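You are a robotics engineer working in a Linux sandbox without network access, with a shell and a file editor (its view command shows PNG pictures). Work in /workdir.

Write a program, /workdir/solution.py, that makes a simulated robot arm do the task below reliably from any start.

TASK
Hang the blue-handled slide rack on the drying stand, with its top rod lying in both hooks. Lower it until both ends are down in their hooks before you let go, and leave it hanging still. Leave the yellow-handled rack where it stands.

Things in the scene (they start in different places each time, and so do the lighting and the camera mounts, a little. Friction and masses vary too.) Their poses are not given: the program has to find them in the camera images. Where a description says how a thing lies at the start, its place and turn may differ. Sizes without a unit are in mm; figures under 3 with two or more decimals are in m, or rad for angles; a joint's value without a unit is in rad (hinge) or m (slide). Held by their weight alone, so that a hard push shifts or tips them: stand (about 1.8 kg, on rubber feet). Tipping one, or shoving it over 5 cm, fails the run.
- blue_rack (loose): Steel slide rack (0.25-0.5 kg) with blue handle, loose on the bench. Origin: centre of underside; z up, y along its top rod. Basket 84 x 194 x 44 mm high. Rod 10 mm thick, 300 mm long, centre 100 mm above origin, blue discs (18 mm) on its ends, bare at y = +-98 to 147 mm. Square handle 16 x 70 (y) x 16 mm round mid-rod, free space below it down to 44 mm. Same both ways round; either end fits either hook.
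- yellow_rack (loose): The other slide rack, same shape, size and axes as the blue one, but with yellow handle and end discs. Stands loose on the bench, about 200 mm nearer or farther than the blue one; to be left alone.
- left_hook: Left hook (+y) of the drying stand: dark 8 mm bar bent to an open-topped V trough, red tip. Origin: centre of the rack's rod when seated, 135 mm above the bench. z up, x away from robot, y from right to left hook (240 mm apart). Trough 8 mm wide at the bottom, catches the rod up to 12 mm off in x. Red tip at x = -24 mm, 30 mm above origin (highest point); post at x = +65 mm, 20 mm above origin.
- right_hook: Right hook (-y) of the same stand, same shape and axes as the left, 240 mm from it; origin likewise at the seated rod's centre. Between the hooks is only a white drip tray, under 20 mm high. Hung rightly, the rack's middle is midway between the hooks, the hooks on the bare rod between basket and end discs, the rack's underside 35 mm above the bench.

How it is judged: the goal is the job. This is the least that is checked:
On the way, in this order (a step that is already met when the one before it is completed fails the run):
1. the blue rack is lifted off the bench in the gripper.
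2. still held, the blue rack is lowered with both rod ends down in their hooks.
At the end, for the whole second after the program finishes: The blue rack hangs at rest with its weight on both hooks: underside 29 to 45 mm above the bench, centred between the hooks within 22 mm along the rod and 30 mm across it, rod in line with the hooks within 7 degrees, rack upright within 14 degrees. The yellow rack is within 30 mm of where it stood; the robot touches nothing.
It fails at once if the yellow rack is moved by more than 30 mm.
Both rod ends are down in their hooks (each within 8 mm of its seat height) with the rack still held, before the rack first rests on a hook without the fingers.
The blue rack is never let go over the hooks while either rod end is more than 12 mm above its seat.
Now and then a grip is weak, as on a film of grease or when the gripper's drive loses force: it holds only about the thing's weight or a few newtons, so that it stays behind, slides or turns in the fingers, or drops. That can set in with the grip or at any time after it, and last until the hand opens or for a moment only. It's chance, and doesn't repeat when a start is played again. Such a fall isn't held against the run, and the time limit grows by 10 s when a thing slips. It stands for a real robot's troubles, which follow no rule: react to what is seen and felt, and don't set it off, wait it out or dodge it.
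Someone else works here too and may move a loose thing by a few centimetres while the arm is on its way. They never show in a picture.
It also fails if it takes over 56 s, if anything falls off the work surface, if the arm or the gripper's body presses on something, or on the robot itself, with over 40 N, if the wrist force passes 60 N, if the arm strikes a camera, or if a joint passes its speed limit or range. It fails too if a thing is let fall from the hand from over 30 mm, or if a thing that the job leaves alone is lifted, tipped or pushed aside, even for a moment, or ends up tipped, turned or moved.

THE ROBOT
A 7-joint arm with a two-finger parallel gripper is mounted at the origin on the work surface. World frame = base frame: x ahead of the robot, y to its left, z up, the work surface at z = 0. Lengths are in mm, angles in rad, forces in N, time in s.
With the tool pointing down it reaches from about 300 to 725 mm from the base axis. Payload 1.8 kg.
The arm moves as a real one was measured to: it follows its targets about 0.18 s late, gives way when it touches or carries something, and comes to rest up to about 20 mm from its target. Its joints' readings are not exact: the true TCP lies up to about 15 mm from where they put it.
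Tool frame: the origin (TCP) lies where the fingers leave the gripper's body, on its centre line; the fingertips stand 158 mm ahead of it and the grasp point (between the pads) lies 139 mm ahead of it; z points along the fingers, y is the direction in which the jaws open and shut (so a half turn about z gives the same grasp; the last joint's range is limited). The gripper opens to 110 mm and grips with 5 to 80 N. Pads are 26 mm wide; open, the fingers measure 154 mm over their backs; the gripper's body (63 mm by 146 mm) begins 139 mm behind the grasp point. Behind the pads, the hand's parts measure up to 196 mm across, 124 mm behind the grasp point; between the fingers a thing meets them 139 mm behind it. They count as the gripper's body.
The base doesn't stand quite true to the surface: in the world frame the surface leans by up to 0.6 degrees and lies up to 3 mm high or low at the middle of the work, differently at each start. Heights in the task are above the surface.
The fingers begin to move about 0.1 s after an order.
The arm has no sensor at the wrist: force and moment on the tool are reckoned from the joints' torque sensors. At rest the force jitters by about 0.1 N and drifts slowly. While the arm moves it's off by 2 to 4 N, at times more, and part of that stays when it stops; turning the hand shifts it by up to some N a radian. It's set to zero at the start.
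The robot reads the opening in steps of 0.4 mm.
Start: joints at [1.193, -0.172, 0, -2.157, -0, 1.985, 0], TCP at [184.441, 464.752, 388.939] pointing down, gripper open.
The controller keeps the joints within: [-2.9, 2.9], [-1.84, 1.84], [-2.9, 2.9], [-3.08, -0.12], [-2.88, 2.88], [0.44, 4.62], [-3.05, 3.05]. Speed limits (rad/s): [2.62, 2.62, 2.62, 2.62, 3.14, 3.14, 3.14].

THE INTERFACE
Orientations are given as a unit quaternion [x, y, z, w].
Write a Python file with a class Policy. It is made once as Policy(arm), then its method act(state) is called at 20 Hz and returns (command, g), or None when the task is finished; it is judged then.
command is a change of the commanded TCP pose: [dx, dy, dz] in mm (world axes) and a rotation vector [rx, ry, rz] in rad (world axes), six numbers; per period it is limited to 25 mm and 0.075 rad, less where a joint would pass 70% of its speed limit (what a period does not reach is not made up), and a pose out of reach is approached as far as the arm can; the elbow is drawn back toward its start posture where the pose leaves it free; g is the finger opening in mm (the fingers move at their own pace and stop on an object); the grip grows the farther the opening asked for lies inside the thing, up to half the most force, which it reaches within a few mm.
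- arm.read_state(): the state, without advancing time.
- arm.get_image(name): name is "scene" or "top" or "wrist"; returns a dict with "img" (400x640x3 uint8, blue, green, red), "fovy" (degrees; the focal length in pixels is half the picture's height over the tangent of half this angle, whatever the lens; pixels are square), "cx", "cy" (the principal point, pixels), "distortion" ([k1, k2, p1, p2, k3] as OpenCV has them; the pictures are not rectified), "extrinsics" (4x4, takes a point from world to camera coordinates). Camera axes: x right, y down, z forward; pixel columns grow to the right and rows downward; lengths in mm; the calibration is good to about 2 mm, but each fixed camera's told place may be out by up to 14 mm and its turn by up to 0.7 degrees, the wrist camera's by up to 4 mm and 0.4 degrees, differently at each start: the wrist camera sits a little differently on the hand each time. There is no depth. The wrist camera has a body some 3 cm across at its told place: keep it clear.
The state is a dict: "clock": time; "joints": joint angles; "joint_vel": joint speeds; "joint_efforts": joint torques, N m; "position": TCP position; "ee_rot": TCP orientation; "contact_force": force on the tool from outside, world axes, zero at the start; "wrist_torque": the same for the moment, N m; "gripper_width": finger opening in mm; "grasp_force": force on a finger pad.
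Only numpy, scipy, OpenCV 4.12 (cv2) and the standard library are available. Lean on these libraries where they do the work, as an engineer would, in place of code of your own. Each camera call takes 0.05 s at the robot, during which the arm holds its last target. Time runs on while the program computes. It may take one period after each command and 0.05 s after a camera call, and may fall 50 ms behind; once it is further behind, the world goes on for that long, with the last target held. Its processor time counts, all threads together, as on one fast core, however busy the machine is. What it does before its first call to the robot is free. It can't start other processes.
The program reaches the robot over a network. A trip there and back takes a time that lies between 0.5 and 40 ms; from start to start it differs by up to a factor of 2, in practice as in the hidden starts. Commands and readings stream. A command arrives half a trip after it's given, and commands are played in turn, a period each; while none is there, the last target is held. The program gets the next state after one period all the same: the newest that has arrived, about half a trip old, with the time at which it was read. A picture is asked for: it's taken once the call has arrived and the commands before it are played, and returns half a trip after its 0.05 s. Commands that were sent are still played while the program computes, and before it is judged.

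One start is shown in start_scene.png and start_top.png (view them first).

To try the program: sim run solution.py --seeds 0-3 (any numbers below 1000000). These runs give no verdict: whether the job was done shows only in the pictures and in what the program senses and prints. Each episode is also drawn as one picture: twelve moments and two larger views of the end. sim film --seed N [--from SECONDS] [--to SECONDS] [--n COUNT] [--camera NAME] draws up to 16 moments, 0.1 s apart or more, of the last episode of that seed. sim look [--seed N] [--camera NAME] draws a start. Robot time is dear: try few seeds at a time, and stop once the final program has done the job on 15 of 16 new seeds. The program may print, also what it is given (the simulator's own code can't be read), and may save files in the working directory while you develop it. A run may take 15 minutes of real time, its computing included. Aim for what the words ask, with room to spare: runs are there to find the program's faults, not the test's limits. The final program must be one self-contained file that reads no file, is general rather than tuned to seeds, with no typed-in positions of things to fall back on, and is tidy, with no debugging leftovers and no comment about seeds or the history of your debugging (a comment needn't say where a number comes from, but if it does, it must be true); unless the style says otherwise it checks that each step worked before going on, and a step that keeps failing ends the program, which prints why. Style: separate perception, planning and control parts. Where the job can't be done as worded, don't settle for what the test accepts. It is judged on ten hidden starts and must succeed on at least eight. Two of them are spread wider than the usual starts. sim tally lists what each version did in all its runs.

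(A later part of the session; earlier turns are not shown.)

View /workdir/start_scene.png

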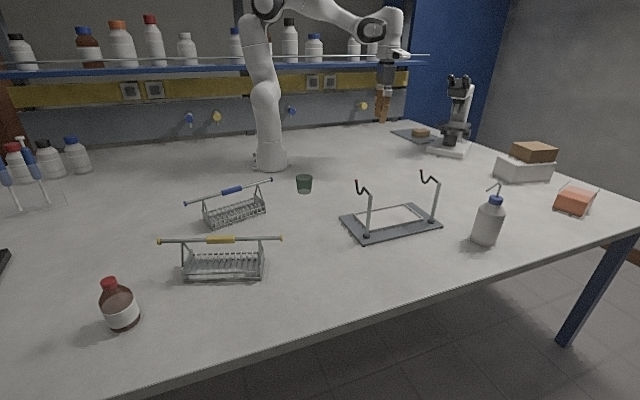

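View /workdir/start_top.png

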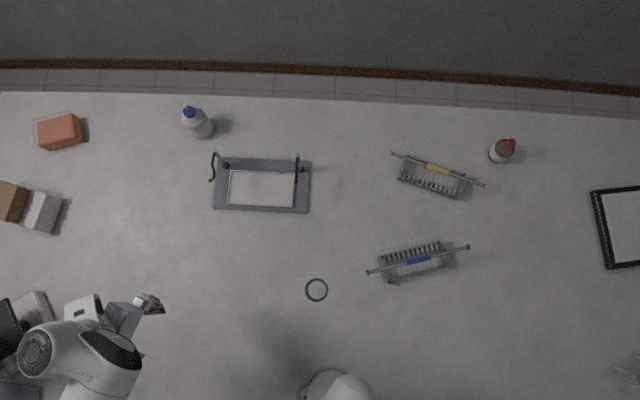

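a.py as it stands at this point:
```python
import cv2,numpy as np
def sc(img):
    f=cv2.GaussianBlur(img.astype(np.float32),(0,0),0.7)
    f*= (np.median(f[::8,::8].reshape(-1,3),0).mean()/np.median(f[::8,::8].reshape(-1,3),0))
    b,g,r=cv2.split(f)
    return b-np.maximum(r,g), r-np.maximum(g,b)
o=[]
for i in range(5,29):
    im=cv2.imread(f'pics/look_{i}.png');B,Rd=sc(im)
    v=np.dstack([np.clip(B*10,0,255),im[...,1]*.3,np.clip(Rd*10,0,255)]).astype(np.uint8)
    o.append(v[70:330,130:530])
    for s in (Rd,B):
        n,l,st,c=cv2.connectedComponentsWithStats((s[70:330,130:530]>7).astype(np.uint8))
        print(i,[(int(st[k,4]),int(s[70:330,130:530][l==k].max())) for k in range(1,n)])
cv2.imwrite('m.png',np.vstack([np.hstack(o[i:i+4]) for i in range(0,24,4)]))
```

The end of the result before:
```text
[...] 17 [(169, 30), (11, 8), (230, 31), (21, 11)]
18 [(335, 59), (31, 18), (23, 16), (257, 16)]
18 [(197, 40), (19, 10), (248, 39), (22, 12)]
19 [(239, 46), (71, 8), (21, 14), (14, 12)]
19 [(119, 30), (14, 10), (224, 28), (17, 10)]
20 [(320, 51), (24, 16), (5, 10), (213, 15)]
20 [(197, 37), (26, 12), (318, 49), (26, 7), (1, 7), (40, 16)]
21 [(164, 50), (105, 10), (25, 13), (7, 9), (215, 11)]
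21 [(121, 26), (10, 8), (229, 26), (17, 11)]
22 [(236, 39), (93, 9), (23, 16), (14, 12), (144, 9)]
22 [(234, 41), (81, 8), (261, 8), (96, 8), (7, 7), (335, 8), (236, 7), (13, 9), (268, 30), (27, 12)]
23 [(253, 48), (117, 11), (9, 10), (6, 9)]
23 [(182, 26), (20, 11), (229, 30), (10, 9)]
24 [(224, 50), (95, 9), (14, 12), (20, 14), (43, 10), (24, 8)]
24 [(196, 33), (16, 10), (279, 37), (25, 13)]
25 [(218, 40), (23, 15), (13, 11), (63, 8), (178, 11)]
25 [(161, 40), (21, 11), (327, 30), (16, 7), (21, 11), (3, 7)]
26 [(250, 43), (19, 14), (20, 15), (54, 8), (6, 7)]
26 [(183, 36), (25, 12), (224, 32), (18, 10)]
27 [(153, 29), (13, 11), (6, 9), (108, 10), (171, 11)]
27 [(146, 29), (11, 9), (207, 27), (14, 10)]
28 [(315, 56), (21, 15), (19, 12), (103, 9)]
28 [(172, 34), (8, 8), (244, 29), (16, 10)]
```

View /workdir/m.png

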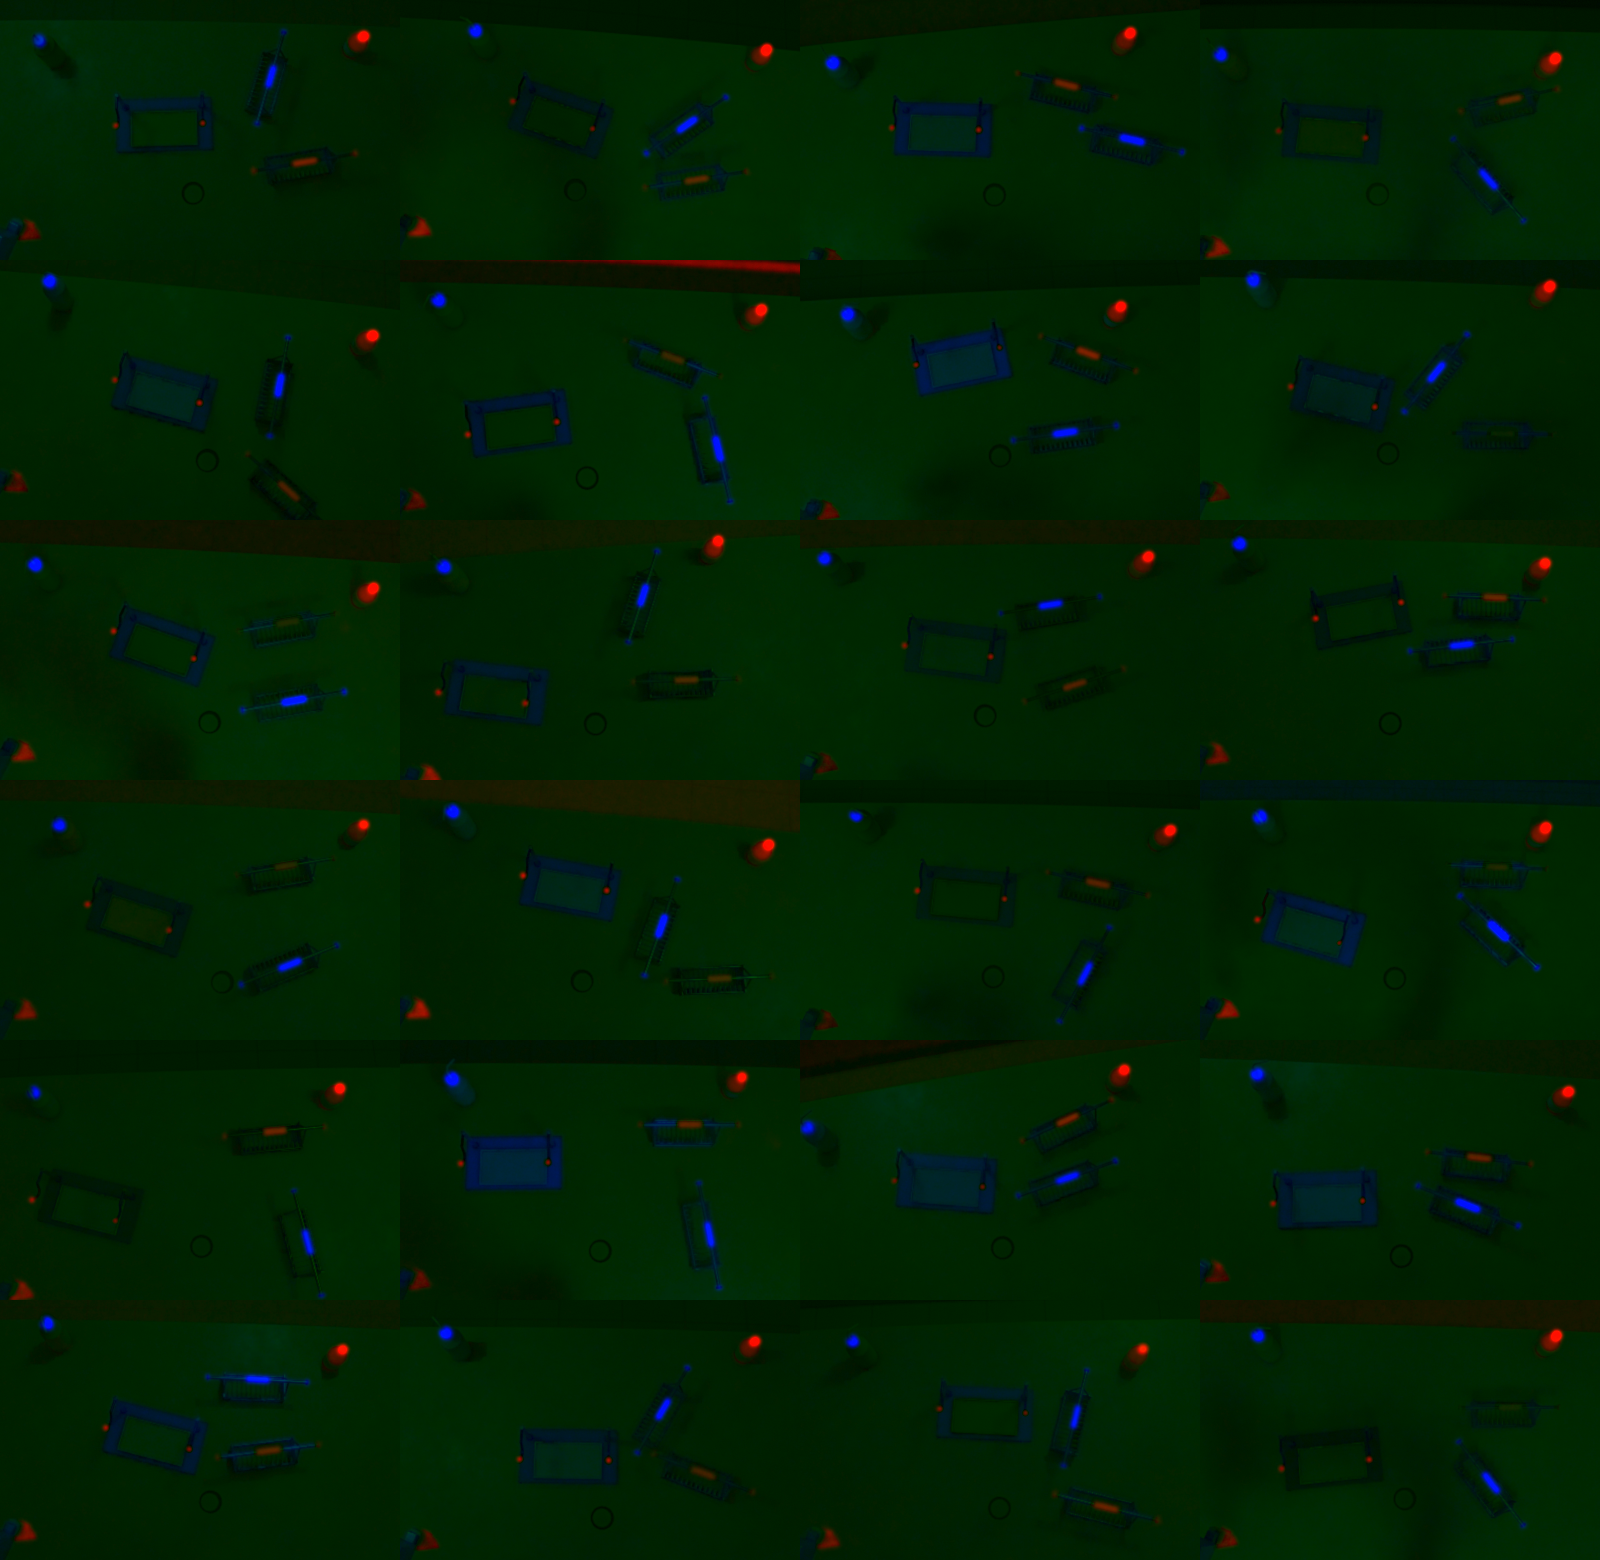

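```bash
cd /workdir; cat > probe1.py <<'E'
import pickle, itertools, time, numpy as np, cv2
from scipy.spatial.transform import Rotation as R
class View:
    def __init__(s,d):
        s.img=d['img']; f=200/np.tan(np.radians(d['fovy'])/2)
        s.K=np.array([[f,0,d['cx']],[0,f,d['cy']],[0,0,1]]); s.D=np.array(d['distortion'],float); s.E=np.array(d['extrinsics'])
        s.o=-s.E[:3,:3].T@s.E[:3,3]
        f=cv2.GaussianBlur(s.img.astype(np.float32),(0,0),1.0); m=np.median(f[::8,::8].reshape(-1,3),0); f*=100/m
        b,g,r=cv2.split(f); s.blue=b-np.maximum(r,g); s.red=r-g-np.abs(g-b)
    def plane(s,px,z):
        n=cv2.undistortPoints(np.array(px,float).reshape(-1,1,2),s.K,s.D).reshape(-1,2)
        d=np.c_[n,np.ones(len(n))]@s.E[:3,:3]
        return s.o+d*((z-s.o[2])/d[:,2])[:,None]
def blobs(sc,t):
    n,l,st,c=cv2.connectedComponentsWithStats((sc>t).astype(np.uint8)); return c[1:],st[1:,4],l
def down(yaw): return R.from_euler('z',yaw)*R.from_euler('x',np.pi)
class Policy:
    def __init__(s, arm): s.arm=arm; s.gen=s.run(); s.log=[]; s.pics=[]; s.g=110
    def act(s, st):
        s.st=st
        try: c=next(s.gen)
        except StopIteration:
            pickle.dump((s.log,s.pics),open('/workdir/data/p1_%d.pkl'%time.time_ns(),'wb')); return None
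        s.log.append((st,s.p.copy(),s.r.as_quat(),s.g))
        return c,s.g
    def pic(s,n,tag=''):
        d=s.arm.get_image(n); s.pics.append((tag,n,d,s.arm.read_state())); return View(d)
    def move(s,p,yaw,T,hold=1.0):
        p0=s.p.copy(); y0=s.yaw; n=int(T*20)
        for i in range(1,n+1):
            u=i/n; u=u*u*(3-2*u); q=p0+(np.array(p)-p0)*u; s.yaw=y0+(yaw-y0)*u; r=down(s.yaw)
            c=np.r_[q-s.p,(r*s.r.inv()).as_rotvec()]; s.p=q; s.r=r; yield c
        for i in range(int(hold*20)): yield np.zeros(6)
    def fix(s,p,n=3):
        for i in range(n): yield from s.move(s.p+(p-s.st['position']),s.yaw,.2,.5)
    def run(s):
        s.p=np.array([184.441,464.752,388.939]); s.yaw=1.193; s.r=down(s.yaw)
        v=s.pic('top','start'); s.pic('scene','start')
        c,a,l=blobs(v.red,5); P=v.plane(c[a<80],165)
        A,B=min(((p,q) for p,q in itertools.combinations(P,2) if 300<p[0]<800 and abs(p[0]-q[0])<130),key=lambda z:abs(np.linalg.norm(z[0]-z[1])-240))
        if A[1]>B[1]:A,B=B,A
        u=(B-A)/np.linalg.norm(B-A); sy=np.arctan2(u[1],u[0]); S=(A+B)/2+24*np.array([u[1],-u[0],0])
        c,a,l=blobs(v.blue,16); best=None
        for k in np.where(a>60)[0]:
            Q=v.plane(np.argwhere(l==k+1)[:,::-1],100); w,V=np.linalg.eigh(np.cov(Q[:,:2].T))
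            if w[1]/w[0]>4 and Q[:,0].mean()>300 and abs(Q[:,1].mean())<500: H=Q.mean(0); ry=np.arctan2(V[1,1],V[0,1])
        ry=(ry+.8)%np.pi-.8
        print(S,sy,H,ry)
        t=np.r_[S[:2],430]+20*u
        yield from s.move(t,sy,2.0); s.pic('wrist','stand0')
        yield from s.fix(t,2)
        for n in('wrist','top','scene'): s.pic(n,'stand1')
        w=np.array([np.cos(ry),np.sin(ry),0]); t=np.r_[H[:2],430]+40*w
        yield from s.move(t,ry,2.0); v=s.pic('wrist','rack0')
        c,a,l=blobs(v.blue,25); k=np.argmax(a); Q=v.plane(np.argwhere(l==k+1)[:,::-1],104); H=Q.mean(0); e,V=np.linalg.eigh(np.cov(Q[:,:2].T))
        ry=ry+(np.arctan2(V[1,1],V[0,1])-ry+np.pi/2)%np.pi-np.pi/2; print(H,ry)
        s.g=70; t=np.r_[H[:2],290]
        yield from s.move(t,ry,1.2,.5); yield from s.fix(t,2); s.pic('wrist','hover')
        t[2]=230; yield from s.move(s.p+[0,0,-60],ry,.8,.5); yield from s.fix(t,1); s.pic('wrist','pre')
        s.g=0; yield from s.move(s.p,ry,.1,1.2); s.pic('wrist','closed');s.pic('scene','closed')
        yield from s.move(s.p+[0,0,200],ry,2,.7); s.pic('wrist','lifted');s.pic('scene','lifted')
        t=np.r_[S[:2],430]; yield from s.move(t,sy,2,.5); yield from s.fix(t,1)
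        for n in('wrist','top','scene'): s.pic(n,'over0')
        for z in (375,335):
            t[2]=z; yield from s.move(s.p+t-s.st['position'],sy,.6,.6)
            for n in('wrist','top','scene'): s.pic(n,'over%d'%z)
E
sim run probe1.py --seeds 3
```

```text
seed 3: ran (25.14 s, 0.06 s of it while the program computed)
  peaks (forces smoothed over 0.04 s; joint_speed as a share of its limit): {'wrist_N': 5.07, 'joint_speed': 0.48}; upsets: ['blue_rack was moved 25 mm at 6.2 s']
  printed:
    [559.77518995 147.21399665 165.        ] 1.6211011054867677 [ 703.47679093 -175.45832232  100.        ] -0.29395439424482217
    [ 686.11478622 -157.20939249  104.        ] -0.3019814845429416
seed 3 drawn, picture: /workdir/pics/film_3_3.png
1 run
```

View /workdir/pics/film_3_3.png

```bash
cd /workdir; cat > a.py <<'E'
import pickle,glob,numpy as np,cv2
from scipy.spatial.transform import Rotation as R
np.set_printoptions(precision=1,suppress=True,linewidth=200)
log,pics=pickle.load(open(sorted(glob.glob('data/p1*'))[-1],'rb'))
W=[cv2.putText(d['img'].copy(),t,(10,20),0,.6,(0,255,0)) for t,n,d,s in pics if n=='wrist']
while len(W)%3:W.append(W[0]*0)
cv2.imwrite('m.png',np.vstack([np.hstack(W[i:i+3]) for i in range(0,len(W),3)]))
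for st,p,q,g in log[::3]:
    print('%.2f'%st['clock'],p,st['position']-p,np.degrees((R.from_quat(st['ee_rot'])*R.from_quat(q).inv()).as_rotvec()),st['contact_force'],st['wrist_torque']*10,g,'%.1f %.1f'%(st['gripper_width'],st['grasp_force']))
E
python3 a.py; python3 -c "import matplotlib"
```

View /workdir/m.png

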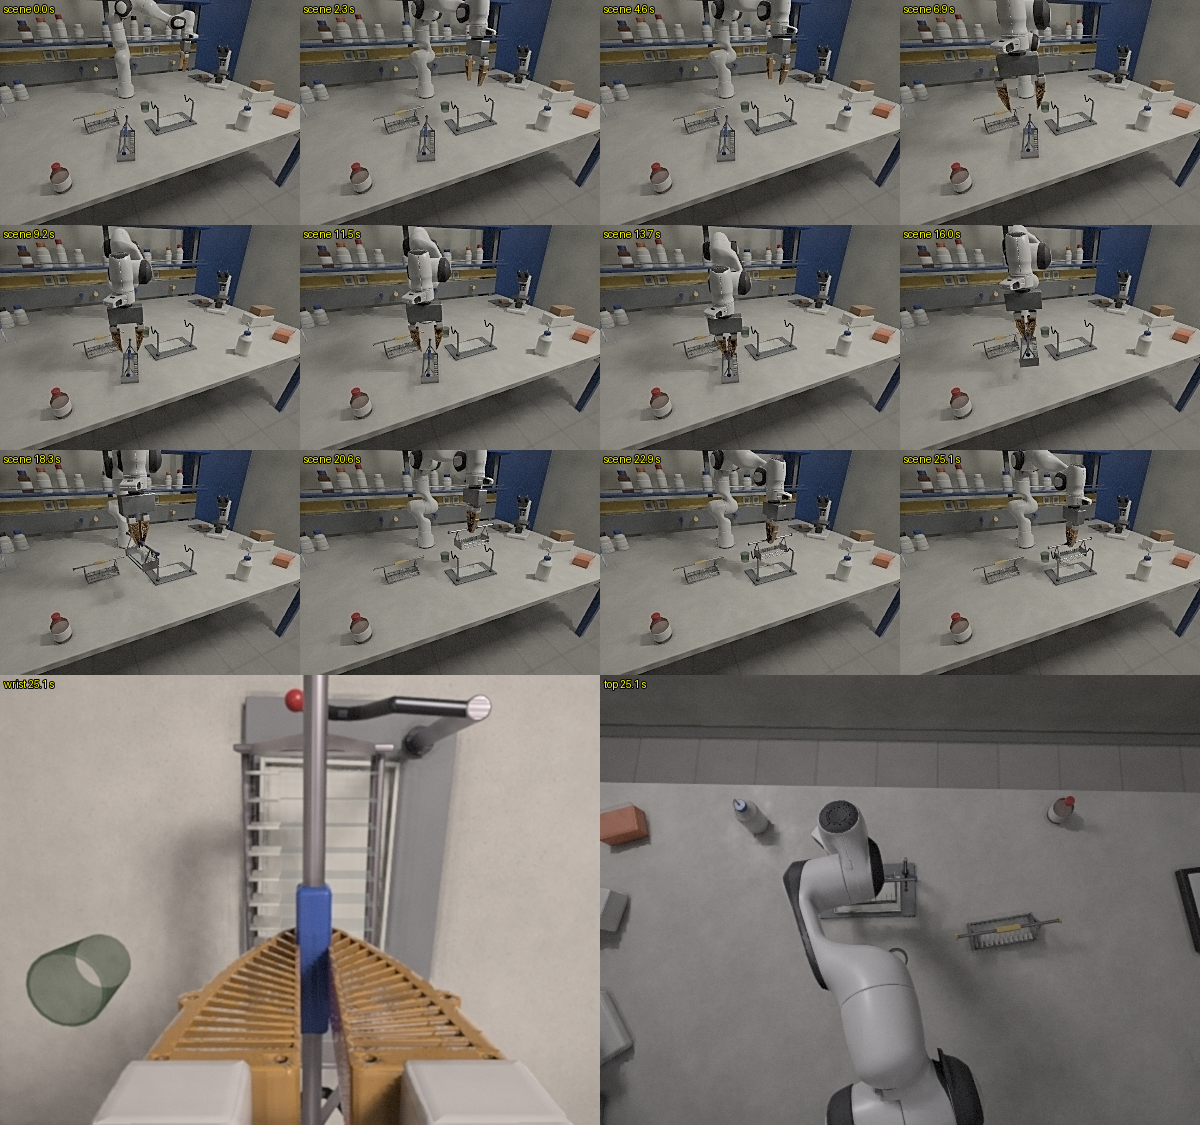

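```text
0.00 [185.1 464.2 389. ] [-0.4  1.2 -4.7] [-0.5  0.2 -0. ] [0. 0. 0.] [-0.  -0.1 -0.1] 110 110.4 0.0
0.29 [194.9 456.4 390.1] [-10.2   9.   -5.7] [-0.5  0.2 -0.7] [-0.3  0.   0.1] [0.1 0.1 0.1] 110 110.4 0.0
0.44 [214.8 440.6 392.3] [-28.5  24.1  -7.9] [-0.5  0.2 -2.1] [-1.   0.4 -1. ] [0.1 1.4 0.1] 110 110.0 0.0
0.59 [242.9 418.3 395.4] [-44.8  41.5 -11. ] [-0.4  0.4 -3.2] [-2.3 -1.1 -1.6] [-0.8  2.6 -0. ] 110 110.0 0.0
0.74 [277.4 390.9 399.1] [-53.3  54.7 -14.2] [-0.3  0.4 -4.1] [-0.2  0.6 -2.7] [-0.2  1.  -0.4] 110 110.0 0.0
0.89 [316.2 360.  403.4] [-57.1  61.9 -15.8] [-0.1  0.3 -4.8] [-0.9 -0.3 -2.7] [-1.  1.  0.] 110 110.0 0.0
1.04 [357.6 327.1 407.9] [-60.   64.  -15.6] [ 0.1  0.2 -5.2] [-0.4 -1.1 -2. ] [-1.8  0.5 -0.1] 110 110.0 0.0
1.19 [399.6 293.7 412.5] [-62.7  62.1 -16.3] [ 0.3  0.1 -5.4] [-2.2 -1.4 -1.7] [-1.9  1.6  0.7] 110 110.0 0.0
1.34 [440.3 261.3 417. ] [-65.3  56.5 -18. ] [ 0.7  0.1 -5.4] [-0.9 -1.7 -1.9] [-2.5  0.8  0.1] 110 110.0 0.0
1.49 [477.9 231.5 421.1] [-66.1  49.  -15.5] [ 1.1 -0.1 -5.1] [-0.8 -1.2 -2.1] [-2.7  1.   0.3] 110 110.0 0.0
1.64 [510.4 205.6 424.7] [-61.6  40.3 -12.3] [ 1.1 -0.5 -4.5] [-1.3  0.1 -2. ] [-2.   1.3  0.6] 110 110.0 0.0
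1.79 [536.  185.3 427.5] [-52.4  30.5 -10.7] [ 0.6 -1.  -3.8] [-0.1 -1.9 -1.9] [-3.5  0.4 -0. ] 110 110.0 0.0
1.94 [552.8 172.  429.3] [-39.2  20.3 -10. ] [ 0.3 -1.  -2.9] [-0.3 -1.6 -1.6] [-2.9  0.6  0.2] 110 110.0 0.0
2.09 [558.8 167.2 430. ] [-21.5   8.1  -9.4] [ 0.  -0.9 -1.9] [-0.7 -1.  -2.9] [-2.8  0.8  0.6] 110 110.0 0.0
2.24 [558.8 167.2 430. ] [-6.  -2.  -9.1] [-0.3 -0.8 -1.1] [-1.6  1.1 -1.5] [-1.1  1.3  1.2] 110 110.0 0.0
2.39 [558.8 167.2 430. ] [ 0.1 -4.  -9.6] [-0.6 -0.8 -0.9] [-1.8 -1.5 -1.8] [-2.6  1.1  1. ] 110 110.0 0.0
2.54 [558.8 167.2 430. ] [ 0.1 -1.2 -9.5] [-0.6 -0.7 -0.6] [-1.2 -1.2 -2.1] [-2.1  1.3  0.3] 110 110.0 0.0
2.69 [558.8 167.2 430. ] [-0.2  0.4 -9. ] [-0.5 -0.7 -0.5] [-2.1 -0.9 -2.5] [-2.3  1.8  0.8] 110 110.0 0.0
2.84 [558.8 167.2 430. ] [-0.   0.2 -9. ] [-0.5 -0.6 -0.5] [-1.6 -1.3 -2.1] [-2.4  1.5  0.6] 110 110.0 0.0
2.99 [558.8 167.2 430. ] [ 0.2 -0.1 -9.1] [-0.4 -0.6 -0.5] [-1.3 -1.4 -2.1] [-2.6  1.5  0.4] 110 110.0 0.0
3.14 [558.7 167.2 431.4] [  0.3  -0.1 -10.7] [-0.3 -0.6 -0.5] [-1.1 -1.6 -2.2] [-2.7  1.1  0.3] 110 110.0 0.0
3.38 [558.5 167.3 439.2] [  0.5   0.1 -18.4] [-0.3 -0.6 -0.5] [-1.3 -1.8 -2.5] [-2.8  1.2  0.4] 110 110.0 0.0
3.52 [558.5 167.3 439.2] [  0.3   0.2 -15.3] [-0.3 -0.4 -0.4] [-0.5 -1.8 -2.2] [-2.8  0.7 -0.1] 110 110.0 0.0
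3.67 [558.5 167.3 439.2] [  0.9   0.6 -10.2] [-0.2 -0.5 -0.4] [-2.8 -1.4 -3.3] [-3.3  2.1  1.2] 110 110.0 0.0
3.83 [558.5 167.3 439.2] [ 1.3  0.7 -9. ] [-0.1 -0.5 -0.4] [-2.2 -0.4 -2.8] [-2.3  1.7  1. ] 110 110.0 0.0
3.98 [558.  166.9 439.1] [ 1.7  1.2 -9. ] [-0.1 -0.5 -0.4] [-2.2  0.1 -3. ] [-1.9  1.7  0.9] 110 110.0 0.0
4.12 [557.5 166.4 439.1] [ 2.2  1.6 -9. ] [-0.1 -0.5 -0.4] [-2.3 -0.2 -2.6] [-2.   1.8  0.7] 110 110.0 0.0
4.28 [557.5 166.4 439.1] [ 2.3  1.4 -9.1] [-0.  -0.4 -0.4] [-2.1 -0.  -2.6] [-1.8  1.7  0.9] 110 110.0 0.0
4.42 [557.5 166.4 439.1] [ 2.3  1.3 -9.2] [ 0.  -0.4 -0.4] [-2.7 -0.2 -2.3] [-2.  2.  1.] 110 110.0 0.0
4.58 [557.5 166.4 439.1] [ 2.3  1.4 -9.3] [ 0.  -0.4 -0.4] [-2.9 -0.3 -2.1] [-1.9  2.   1.4] 110 110.0 0.0
4.95 [560.5 160.8 438.9] [-0.7  7.1 -9.3] [ 0.1 -0.4  1.4] [-3.1  0.2 -1.9] [-1.6  2.3  1.3] 110 110.0 0.0
5.10 [568.7 145.  438.5] [-8.5 21.7 -8.9] [ 0.1 -0.4  6.2] [-1.8  0.5 -1.6] [-0.9  1.6  0.6] 110 110.0 0.0
5.25 [581.3 120.8 437.9] [-18.4  36.9  -8.1] [ 0.1 -0.4 11.6] [-1.8  2.  -2.4] [-0.1  1.7  0.6] 110 110.0 0.0
5.40 [597.3  90.1 437.1] [-27.2  48.7  -6.7] [-0.  -0.5 15.8] [-1.2  0.  -1.7] [-0.9  1.5  0.3] 110 110.0 0.0
5.55 [615.8  54.6 436.2] [-33.3  56.4  -5.6] [-0.3 -0.7 18.9] [-0.3  0.4 -1.3] [-0.6  1.   0. ] 110 110.0 0.0
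5.70 [635.9  16.1 435.2] [-37.6  60.9  -5.2] [-0.6 -0.7 20.9] [ 0.3  0.7 -1. ] [-0.4  0.7 -0.1] 110 110.0 0.0
5.85 [656.5 -23.5 434.2] [-40.6  63.2  -5.1] [-0.6 -0.6 22. ] [-0.8 -1.1 -2.6] [-2.   1.6 -0.1] 110 110.0 0.0
6.00 [676.9 -62.6 433.2] [-42.1  63.   -4.8] [-0.5 -0.6 22. ] [-0.3  0.3 -2.3] [-0.6  1.4  0.4] 110 110.0 0.0
6.15 [696.  -99.3 432.2] [-42.1  60.1  -4.4] [-0.3 -0.5 21.1] [ 0.8 -1.5  0.1] [-1.3 -0.2 -0.5] 110 110.0 0.0
6.30 [ 713.  -131.8  431.4] [-40.2  54.3  -3.9] [-0.2 -0.4 19.3] [ 1.3 -2.3 -1.2] [-2.1 -0.1 -0.8] 110 110.0 0.0
6.45 [ 726.8 -158.4  430.7] [-36.2  45.7  -3.4] [ 0.  -0.3 16.4] [ 0.  -2.3 -1.6] [-1.9  0.8 -0.7] 110 110.0 0.0
6.60 [ 736.6 -177.1  430.3] [-32.3  33.7  -6.2] [ 0.6  0.7 12.5] [ 1.8 -1.9  1. ] [-2.1 -2.5 -0.8] 110 110.0 0.0
6.75 [ 741.4 -186.4  430. ] [-31.9  17.8 -30.1] [1.8 4.3 8.5] [-0.7 -4.1 -3. ] [-5.   1.6 -0.6] 110 110.0 0.0
6.90 [ 741.8 -187.   430. ] [-14.8   6.7 -36.7] [1.1 2.3 5.1] [ 1.  -3.  -3.7] [-3.2 -2.9 -0.8] 110 110.0 0.0
7.05 [ 741.8 -187.   430. ] [ -9.3   7.4 -19.6] [0.4 0.1 3.7] [ 0.3 -4.2 -1.5] [-3.2  0.  -1.7] 110 110.0 0.0
7.20 [ 741.8 -187.   430. ] [-9.1 10.3 -8.6] [-0.1 -0.7  3.4] [ 0.8 -2.8 -0.9] [-1.6  0.2 -1. ] 110 110.0 0.0
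7.35 [ 741.8 -187.   430. ] [-8.9 11.1 -8.1] [-0.2 -0.8  3.4] [ 0.5 -3.3 -2.5] [-2.   0.6 -1.5] 110 110.0 0.0
7.50 [ 741.8 -187.   430. ] [-9.  10.4 -9. ] [-0.2 -0.7  3.3] [ 0.1 -3.6 -2.6] [-2.3  1.3 -1.5] 110 110.0 0.0
7.65 [ 741.8 -187.   430. ] [-9.2  9.9 -9.5] [-0.1 -0.6  3.3] [ 0.7 -3.6 -2.2] [-2.4  0.7 -1.4] 110 110.0 0.0
7.80 [ 741.8 -187.   430. ] [ -9.2   9.9 -10. ] [-0.1 -0.6  3.3] [ 0.6 -3.3 -2.1] [-1.9  0.4 -1.1] 110 110.0 0.0
8.03 [ 739.4 -185.8  424. ] [-6.8  8.9 -4.4] [-0.1 -0.5  3.4] [ 0.7 -3.2 -1.8] [-2.1  0.4 -1.2] 70 110.0 0.0
8.18 [ 733.1 -182.4  408.1] [0.3 4.7 9.8] [-0.2 -0.6  3.3] [ 0.  -3.4 -1.8] [-1.9  1.5 -1.3] 70 78.6 0.0
8.33 [ 724.2 -177.6  385.7] [13.3 -3.3 22.2] [-0.3 -1.5  3.1] [ 0.4 -4.4 -1.2] [-3.1  0.3 -1.7] 70 70.3 0.0
8.48 [ 713.9 -172.1  360. ] [22.9 -8.3 31.7] [-0.3 -1.8  3.1] [-0.5 -2.7 -1.8] [-1.8  1.5 -1.1] 70 69.9 0.0
8.63 [ 703.7 -166.7  334.3] [26.  -8.2 36. ] [-0.1 -1.6  3.1] [-0.3 -2.9 -1. ] [-1.9  0.8 -1.3] 70 69.9 0.0
8.78 [ 694.8 -161.9  311.9] [23.7 -5.9 30.4] [ 0.1 -0.9  3.1] [-0.2 -3.2 -1.8] [-2.   1.  -1.3] 70 69.9 0.0
8.93 [ 688.5 -158.5  296. ] [17.6 -2.7 18.5] [ 0.3 -0.4  3.1] [ 0.7 -2.2 -2.1] [-1.5  0.1 -0.7] 70 69.9 0.0
9.08 [ 686.1 -157.2  290. ] [8.6 1.3 1.9] [ 0.5 -0.   3.1] [-0.5 -1.7 -2.4] [-1.2  1.  -0.8] 70 69.9 0.0
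9.23 [ 686.1 -157.2  290. ] [ -0.    4.9 -11.9] [0.6 0.3 3.1] [-1.  -2.9 -1.6] [-2.2  1.1 -1.2] 70 69.9 0.0
9.38 [ 686.1 -157.2  290. ] [ -4.4   6.7 -15.4] [0.6 0.5 3.1] [-1.3 -2.6 -3. ] [-1.6  1.5 -1.3] 70 69.9 0.0
9.53 [ 686.1 -157.2  290. ] [ -5.7   7.3 -13.3] [0.6 0.4 3.1] [-0.3 -2.8 -1.4] [-2.1  0.2 -1. ] 70 69.9 0.0
9.68 [ 689.1 -161.   295.9] [ -9.   11.5 -17.4] [0.5 0.3 3.1] [-0.2 -2.5 -2. ] [-1.9  0.5 -1. ] 70 69.9 0.0
9.83 [ 692.  -164.8  301.9] [-12.   15.5 -22.9] [0.5 0.3 3.1] [-0.1 -2.4 -2.2] [-1.5  0.4 -1. ] 70 69.9 0.0
9.98 [ 692.  -164.8  301.9] [-11.1  12.9 -19.2] [ 0.3 -0.1  3. ] [-0.2 -2.5 -1. ] [-1.8  0.4 -0.9] 70 69.9 0.0
10.13 [ 692.  -164.8  301.9] [-10.    9.8 -15. ] [ 0.2 -0.5  2.8] [-0.2 -2.5 -1.5] [-1.8  0.7 -0.9] 70 69.9 0.0
10.28 [ 692.  -164.8  301.9] [ -9.8   9.3 -14.2] [ 0.2 -0.6  2.8] [-0.2 -3.2 -2.1] [-2.   1.1 -1.2] 70 69.9 0.0
10.43 [ 695.3 -166.4  303.9] [-13.   11.5 -16.2] [ 0.2 -0.6  2.9] [-1.1 -2.6 -2.4] [-1.4  1.7 -1.1] 70 69.9 0.0
10.58 [ 695.9 -166.7  304.2] [-13.2  11.9 -16.1] [ 0.1 -0.6  2.9] [-1.2 -1.8 -2.7] [-0.9  2.1 -0.9] 70 69.9 0.0
10.73 [ 695.9 -166.7  304.2] [-11.9  11.  -13.6] [ 0.1 -0.9  2.9] [ 0.1 -3.3 -3. ] [-1.9  1.3 -1.3] 70 69.9 0.0
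10.88 [ 695.9 -166.7  304.2] [-11.3  10.4 -12.4] [ 0.1 -1.1  2.9] [-0.4 -3.  -1.8] [-2.   1.3 -1.1] 70 69.9 0.0
11.03 [ 695.9 -166.7  303.6] [-11.3  10.4 -11.7] [ 0.1 -1.1  3. ] [-0.4 -2.9 -2. ] [-1.7  1.2 -1.1] 70 69.9 0.0
11.27 [ 695.9 -166.7  294.9] [-11.3  10.5  -3. ] [ 0.1 -1.1  3. ] [-0.4 -3.  -2.2] [-1.9  1.2 -1.1] 70 69.9 0.0
11.42 [ 695.9 -166.7  279.8] [-11.3  10.5  11.6] [ 0.1 -1.1  3. ] [-0.6 -2.9 -1.8] [-1.6  1.4 -1.2] 70 69.9 0.0
11.57 [ 695.9 -166.7  263.2] [-11.8  10.5  22.4] [ 0.2 -0.6  3. ] [-0.9 -2.2 -1.5] [-1.5  1.2 -1.1] 70 69.9 0.0
11.72 [ 695.9 -166.7  249.8] [-12.4  10.4  21.6] [ 0.3 -0.   3. ] [-1.3 -3.1 -1.9] [-2.1  1.5 -1.4] 70 69.9 0.0
11.87 [ 695.9 -166.7  244.2] [-12.1  10.2   8.8] [0.4 0.2 3. ] [ 0.9 -2.5 -2.8] [-1.7  0.1 -0.7] 70 69.9 0.0
12.02 [ 695.9 -166.7  244.2] [-12.   10.2  -5.6] [0.4 0.3 3. ] [-0.9 -2.6 -2.5] [-1.7  0.8 -1.1] 70 69.9 0.0
12.17 [ 695.9 -166.7  244.2] [-11.8  10.2 -10.4] [0.4 0.4 3. ] [ 0.4 -2.7 -3.1] [-1.7  0.2 -0.8] 70 69.9 0.0
12.32 [ 695.9 -166.7  244.2] [-11.6  10.2 -10.3] [0.4 0.4 3.1] [ 0.1 -3.  -2.4] [-2.   0.4 -0.9] 70 69.9 0.0
12.47 [ 696.8 -167.   242.2] [-12.4  10.5  -8.3] [0.4 0.4 3.1] [ 0.1 -3.2 -2.4] [-2.2  0.4 -1.2] 70 69.9 0.0
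12.62 [ 697.7 -167.4  240.3] [-13.3  10.8  -6.3] [0.4 0.4 3.1] [ 0.2 -2.9 -2.7] [-1.8  0.7 -0.9] 70 69.9 0.0
12.77 [ 697.7 -167.4  240.3] [-13.3  10.7  -6.3] [0.4 0.3 3.1] [-0.2 -3.1 -2.4] [-2.1  0.8 -1.3] 70 69.9 0.0
12.92 [ 697.7 -167.4  240.3] [-13.3  10.5  -6.3] [0.4 0.3 3.1] [-0.4 -2.8 -2.5] [-1.7  0.8 -1. ] 70 69.9 0.0
13.07 [ 697.7 -167.4  240.3] [-13.3  10.5  -6.3] [0.4 0.3 3.1] [-0.4 -2.7 -2.7] [-1.9  0.8 -1. ] 70 69.9 0.0
13.30 [ 697.7 -167.4  240.3] [-13.3  10.5  -6.3] [0.4 0.3 3.1] [-0.5 -2.7 -2.6] [-1.6  1.1 -1.1] 0 69.9 0.0
13.45 [ 697.7 -167.4  240.3] [-13.3  10.5  -6.3] [0.4 0.3 3.1] [-0.5 -2.7 -2.7] [-1.7  0.8 -1.1] 0 34.4 0.0
13.60 [ 697.7 -167.4  240.3] [-13.2  10.7  -6.9] [0.3 0.4 3.1] [-0.1 -1.9 -1.3] [-1.6  2.4 -0.9] 0 13.6 40.0
13.75 [ 697.7 -167.4  240.3] [-13.2  10.7  -6.9] [0.3 0.4 3.1] [-0.2 -1.7 -1.2] [-1.5  2.4 -0.9] 0 13.6 40.0
13.90 [ 697.7 -167.4  240.3] [-13.2  10.7  -6.9] [0.3 0.4 3.1] [-0.2 -1.7 -1.1] [-1.7  2.3 -0.7] 0 13.6 40.0
14.05 [ 697.7 -167.4  240.3] [-13.2  10.7  -6.9] [0.3 0.4 3.1] [-0.2 -1.6 -0.9] [-1.5  2.6 -0.8] 0 13.6 40.0
14.20 [ 697.7 -167.4  240.3] [-13.2  10.7  -6.9] [0.3 0.4 3.1] [-0.2 -1.5 -0.9] [-1.6  2.5 -0.7] 0 13.6 40.0
14.35 [ 697.7 -167.4  240.3] [-13.2  10.7  -6.9] [0.3 0.4 3.1] [-0.2 -1.6 -0.9] [-1.5  2.6 -0.9] 0 13.6 40.0
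14.50 [ 697.7 -167.4  240.6] [-13.2  10.7  -7.2] [0.3 0.4 3.1] [-0.2 -1.6 -0.9] [-1.6  2.5 -0.7] 0 13.6 40.0
14.80 [ 697.7 -167.4  245.9] [-13.2  10.7 -12.5] [0.3 0.4 3.1] [-0.3 -1.6 -0.9] [-1.5  2.6 -1. ] 0 13.6 40.0
14.95 [ 697.7 -167.4  256.5] [-13.2  10.7 -23.1] [0.3 0.4 3.1] [ 0.1 -1.9 -2.3] [-1.8  1.2 -0.6] 0 13.2 29.0
15.10 [ 697.7 -167.4  271.5] [-13.   10.6 -37.8] [0.3 0.3 3.1] [-0.5 -2.4 -5.8] [-1.8  2.1 -0.9] 0 13.6 27.2
15.25 [ 697.7 -167.4  289.9] [-11.1  10.1 -51.9] [ 0.2 -0.1  3.1] [ 0.  -2.5 -5.6] [-2.   0.4 -0.7] 0 12.9 40.0
15.40 [ 697.7 -167.4  310.7] [ -9.    9.9 -60.8] [ 0.2 -0.5  3.1] [ 0.7 -3.8 -7.3] [-2.8  0.6 -1.3] 0 12.9 40.0
15.55 [ 697.7 -167.4  332.8] [ -8.4  10.  -63.2] [ 0.2 -0.5  3.1] [-0.2 -3.4 -6.9] [-2.3  1.4 -1.5] 0 12.9 40.0
15.70 [ 697.7 -167.4  355.2] [ -8.5  10.1 -61.9] [ 0.2 -0.5  3.2] [ 2.3 -3.5 -7. ] [-2.2 -0.1 -0.9] 0 12.9 40.0
15.85 [ 697.7 -167.4  377. ] [ -8.9  10.1 -59.6] [ 0.2 -0.5  3.2] [-0.1 -3.  -7. ] [-1.8  1.4 -1.2] 0 12.9 40.0
16.00 [ 697.7 -167.4  397.1] [ -9.3  10.2 -56.8] [ 0.3 -0.5  3.2] [ 0.5 -3.  -6.6] [-2.1  1.  -1.2] 0 12.9 40.0
16.15 [ 697.7 -167.4  414.4] [ -9.3  10.2 -52.8] [ 0.3 -0.4  3.3] [-1.2 -3.4 -5.5] [-2.4  1.5 -1.5] 0 12.9 40.0
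16.30 [ 697.7 -167.4  428.1] [ -9.3  10.3 -47. ] [ 0.3 -0.4  3.3] [ 0.  -2.9 -5.1] [-2.2  0.5 -1. ] 0 12.9 40.0
16.45 [ 697.7 -167.4  437.1] [ -9.6  10.3 -38.9] [ 0.2 -0.4  3.3] [-1.2 -3.  -4.7] [-2.5  1.2 -1.2] 0 12.9 40.0
16.60 [ 697.7 -167.4  440.3] [-10.4  10.4 -28.5] [ 0.2 -0.4  3.3] [-0.9 -1.9 -7.3] [-1.3  2.2 -1.2] 0 12.9 40.0
16.75 [ 697.7 -167.4  440.3] [-10.9  10.5 -19.8] [ 0.2 -0.5  3.3] [-1.7 -3.8 -6.2] [-2.6  2.4 -1.5] 0 12.9 40.0
16.90 [ 697.7 -167.4  440.3] [-10.9  10.5 -17.3] [ 0.2 -0.6  3.3] [-1.7 -3.1 -6.5] [-2.2  2.1 -1.5] 0 12.9 40.0
17.05 [ 697.7 -167.4  440.3] [-11.   10.4 -17.6] [ 0.2 -0.5  3.3] [-1.5 -2.7 -6.7] [-2.1  2.1 -1. ] 0 12.9 40.0
17.20 [ 697.7 -167.4  440.3] [-11.   10.4 -17.9] [ 0.2 -0.5  3.3] [-0.8 -2.4 -6.1] [-1.8  1.5 -1.2] 0 12.9 40.0
17.35 [ 697.4 -166.8  440.2] [-10.7   9.9 -17.9] [ 0.2 -0.5  3.1] [-0.7 -2.4 -6. ] [-2.   1.3 -1.1] 0 12.9 40.0
17.65 [ 693.8 -158.6  440. ] [ -7.1   1.7 -17.6] [ 0.2 -0.5  0.2] [-0.8 -2.5 -6. ] [-2.1  1.4 -1. ] 0 12.9 40.0
17.80 [ 686.5 -141.8  439.4] [  0.7 -13.  -17.1] [ 0.2 -0.5 -5.4] [-0.4 -3.2 -5.4] [-3.3  1.2 -1.1] 0 12.9 40.0
17.95 [ 676.1 -118.2  438.7] [ 12.1 -27.6 -17.3] [  0.4  -0.3 -10.7] [ 1.  -3.9 -5.6] [-4.  -1.2 -1.5] 0 12.9 40.0
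18.10 [663.4 -89.3 437.7] [ 20.6 -39.4 -18.8] [  0.8   0.5 -14.5] [-0.1 -3.4 -4.7] [-4.  -0.1 -1.4] 0 12.9 40.0
18.25 [649.1 -56.6 436.6] [ 26.7 -46.9 -18.1] [  1.1   0.9 -17.3] [ 0.3 -4.  -5.9] [-5.  -0.5 -1.4] 0 12.9 40.0
18.40 [633.9 -21.9 435.5] [ 30.1 -49.3 -15.9] [  1.3   1.  -19. ] [ 1.  -4.3 -7.5] [-5.  -0.2 -1.7] 0 12.9 40.0
18.55 [618.4  13.4 434.4] [ 30.4 -48.4 -14.1] [  1.4   1.3 -19.7] [ 1.2 -1.3 -5.2] [-2.9 -1.2 -0.7] 0 12.9 40.0
18.70 [603.4  47.7 433.2] [ 28.5 -45.7 -13.5] [  1.3   1.6 -19.5] [-0.7 -1.1 -4.8] [-2.7 -0.3 -0.5] 0 12.9 40.0
18.85 [589.6  79.3 432.2] [ 24.9 -41.3 -13.8] [  1.    1.8 -18.3] [-0.1 -0.5 -5.8] [-2.5 -0.4 -0.3] 0 12.9 40.0
19.00 [577.6 106.6 431.3] [ 20.2 -34.8 -14.4] [  0.7   1.9 -16.1] [-1.1 -1.9 -6.4] [-3.7  0.1 -0.2] 0 12.9 40.0
19.15 [568.2 128.1 430.6] [ 14.5 -26.  -15. ] [  0.4   2.  -13. ] [-1.  -1.2 -5.6] [-2.5 -0.2 -0.2] 0 12.9 40.0
19.30 [562.  142.2 430.2] [  7.9 -14.8 -15.6] [ 0.1  2.  -9. ] [ 0.3  0.6 -5.5] [-1.  -1.1 -0.5] 0 12.9 40.0
19.45 [559.8 147.2 430. ] [  0.5  -1.2 -16.3] [-0.1  2.  -4. ] [-0.7  0.7 -5.7] [-0.9 -0.7  0. ] 0 12.9 40.0
19.60 [559.8 147.2 430. ] [ -5.3   9.7 -17. ] [-0.2  2.1 -0. ] [-1.8 -1.2 -6.4] [-2.3 -0.1  0.5] 0 12.9 40.0
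19.75 [559.8 147.2 430. ] [ -7.2  12.9 -17.3] [-0.2  2.1  1.3] [-0.2 -0.1 -4.6] [-1.1 -1.3 -0.2] 0 12.9 40.0
19.90 [559.8 147.2 430. ] [ -6.8  11.5 -17.6] [-0.2  2.   1.5] [ 0.9  0.4 -4. ] [-0.9 -2.6 -0.5] 0 12.9 40.0
20.05 [563.  142.  438.8] [ -9.6  15.1 -26.5] [-0.3  2.   1.5] [-0.5  1.2 -3.9] [-0.5 -1.5  0.3] 0 12.9 40.0
20.20 [566.2 136.9 447.6] [-12.6  19.5 -35. ] [-0.3  2.   1.6] [-1.3  1.2 -4.6] [ 0.3 -0.4  0.5] 0 12.9 40.0
20.35 [566.2 136.9 447.6] [-10.1  13.9 -29.3] [-0.2  1.4  1.6] [-3.   1.2 -5.8] [-1.3  0.7  1.2] 0 12.9 40.0
20.50 [566.2 136.9 447.6] [ -7.2   8.3 -22.7] [-0.1  0.6  1.5] [-0.  -0.3 -7. ] [-3.5 -1.3  0.1] 0 12.9 40.0
20.65 [566.2 136.9 447.6] [ -7.1   7.8 -21.2] [-0.2  0.5  1.5] [-0.1 -0.4 -6.5] [-2.6 -0.9  0.1] 0 12.9 40.0
21.02 [566.3 137.2 439.6] [ -7.7   9.6 -13.2] [-0.2  0.4  1.7] [-0.3 -0.5 -6.4] [-2.3 -0.3 -0. ] 0 12.9 40.0
21.18 [566.6 137.9 421.9] [-7.9  8.6  4.4] [-0.2  0.5  1.6] [-0.6 -0.8 -5.6] [-2.5 -0.6  0.4] 0 12.9 40.0
21.32 [566.8 138.6 404.3] [-10.    7.5  17.2] [-0.3  0.9  1.6] [-0.5 -0.4 -3.5] [-1.8  0.   0.1] 0 12.9 40.0
21.48 [567.  138.9 396.2] [-11.5   7.6   9.9] [-0.4  1.2  1.7] [-1.4 -0.7 -4.7] [-2.1 -0.2  0.6] 0 12.9 40.0
21.62 [567.  138.9 396.2] [-11.5   8.5  -8.6] [-0.4  1.5  1.8] [-1.3 -1.  -5.9] [-2.  -0.6  0.5] 0 12.9 40.0
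21.77 [567.  138.9 396.2] [-11.5   8.6 -17.9] [-0.5  1.9  1.8] [-0.1 -0.2 -4.7] [-1.2 -1.5 -0.1] 0 12.9 40.0
21.93 [567.  138.9 396.2] [-11.2   8.5 -18.3] [-0.5  1.9  1.8] [-0.  -0.1 -3.9] [-0.9 -1.6  0. ] 0 12.9 40.0
22.07 [567.  138.9 396.2] [-11.    8.4 -18.3] [-0.5  1.8  1.8] [-0.1  0.1 -4.4] [-1.1 -1.4  0. ] 0 12.9 40.0
22.45 [567.6 138.9 389.5] [-11.6   8.5 -11.6] [-0.5  1.8  1.8] [-0.2  0.1 -4. ] [-0.8 -1.6 -0. ] 0 12.9 40.0
22.60 [568.9 138.8 374.8] [-12.7   8.6   3.1] [-0.5  1.7  1.8] [-0.4 -0.3 -3.6] [-1.1 -1.2  0.1] 0 12.9 40.0
22.75 [570.2 138.8 360. ] [-13.5   8.5  13. ] [-0.4  1.4  1.8] [ 0.7 -0.6 -3.1] [-1.6 -1.8 -0.2] 0 12.9 40.0
22.90 [570.8 138.8 353.3] [-13.7   8.4   6.1] [-0.4  1.3  1.8] [-0.5 -0.2 -4.8] [-1.5 -0.9  0.2] 0 12.9 40.0
23.05 [570.8 138.8 353.3] [-13.    8.3  -9.7] [-0.4  1.5  1.7] [ 0.8 -0.7 -5.6] [-1.8 -1.9 -0.3] 0 12.9 40.0
23.20 [570.8 138.8 353.3] [-12.3   8.3 -17.5] [-0.4  1.8  1.7] [-0.3  1.1 -6.1] [-1.1 -1.3  0.3] 0 12.9 40.0
23.35 [570.8 138.8 353.3] [-12.    8.3 -17.9] [-0.4  1.8  1.7] [ 0.3  0.5 -5.4] [-1.1 -1.8 -0.2] 0 12.9 40.0
23.50 [570.8 138.8 353.3] [-11.9   8.4 -17.9] [-0.4  1.7  1.7] [ 0.3  0.4 -5.9] [-1.4 -1.5  0. ] 0 12.9 40.0
Traceback (most recent call last):
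  File "<string>", line 1, in <module>
    import matplotlib
ModuleNotFoundError: No module named 'matplotlib'
```

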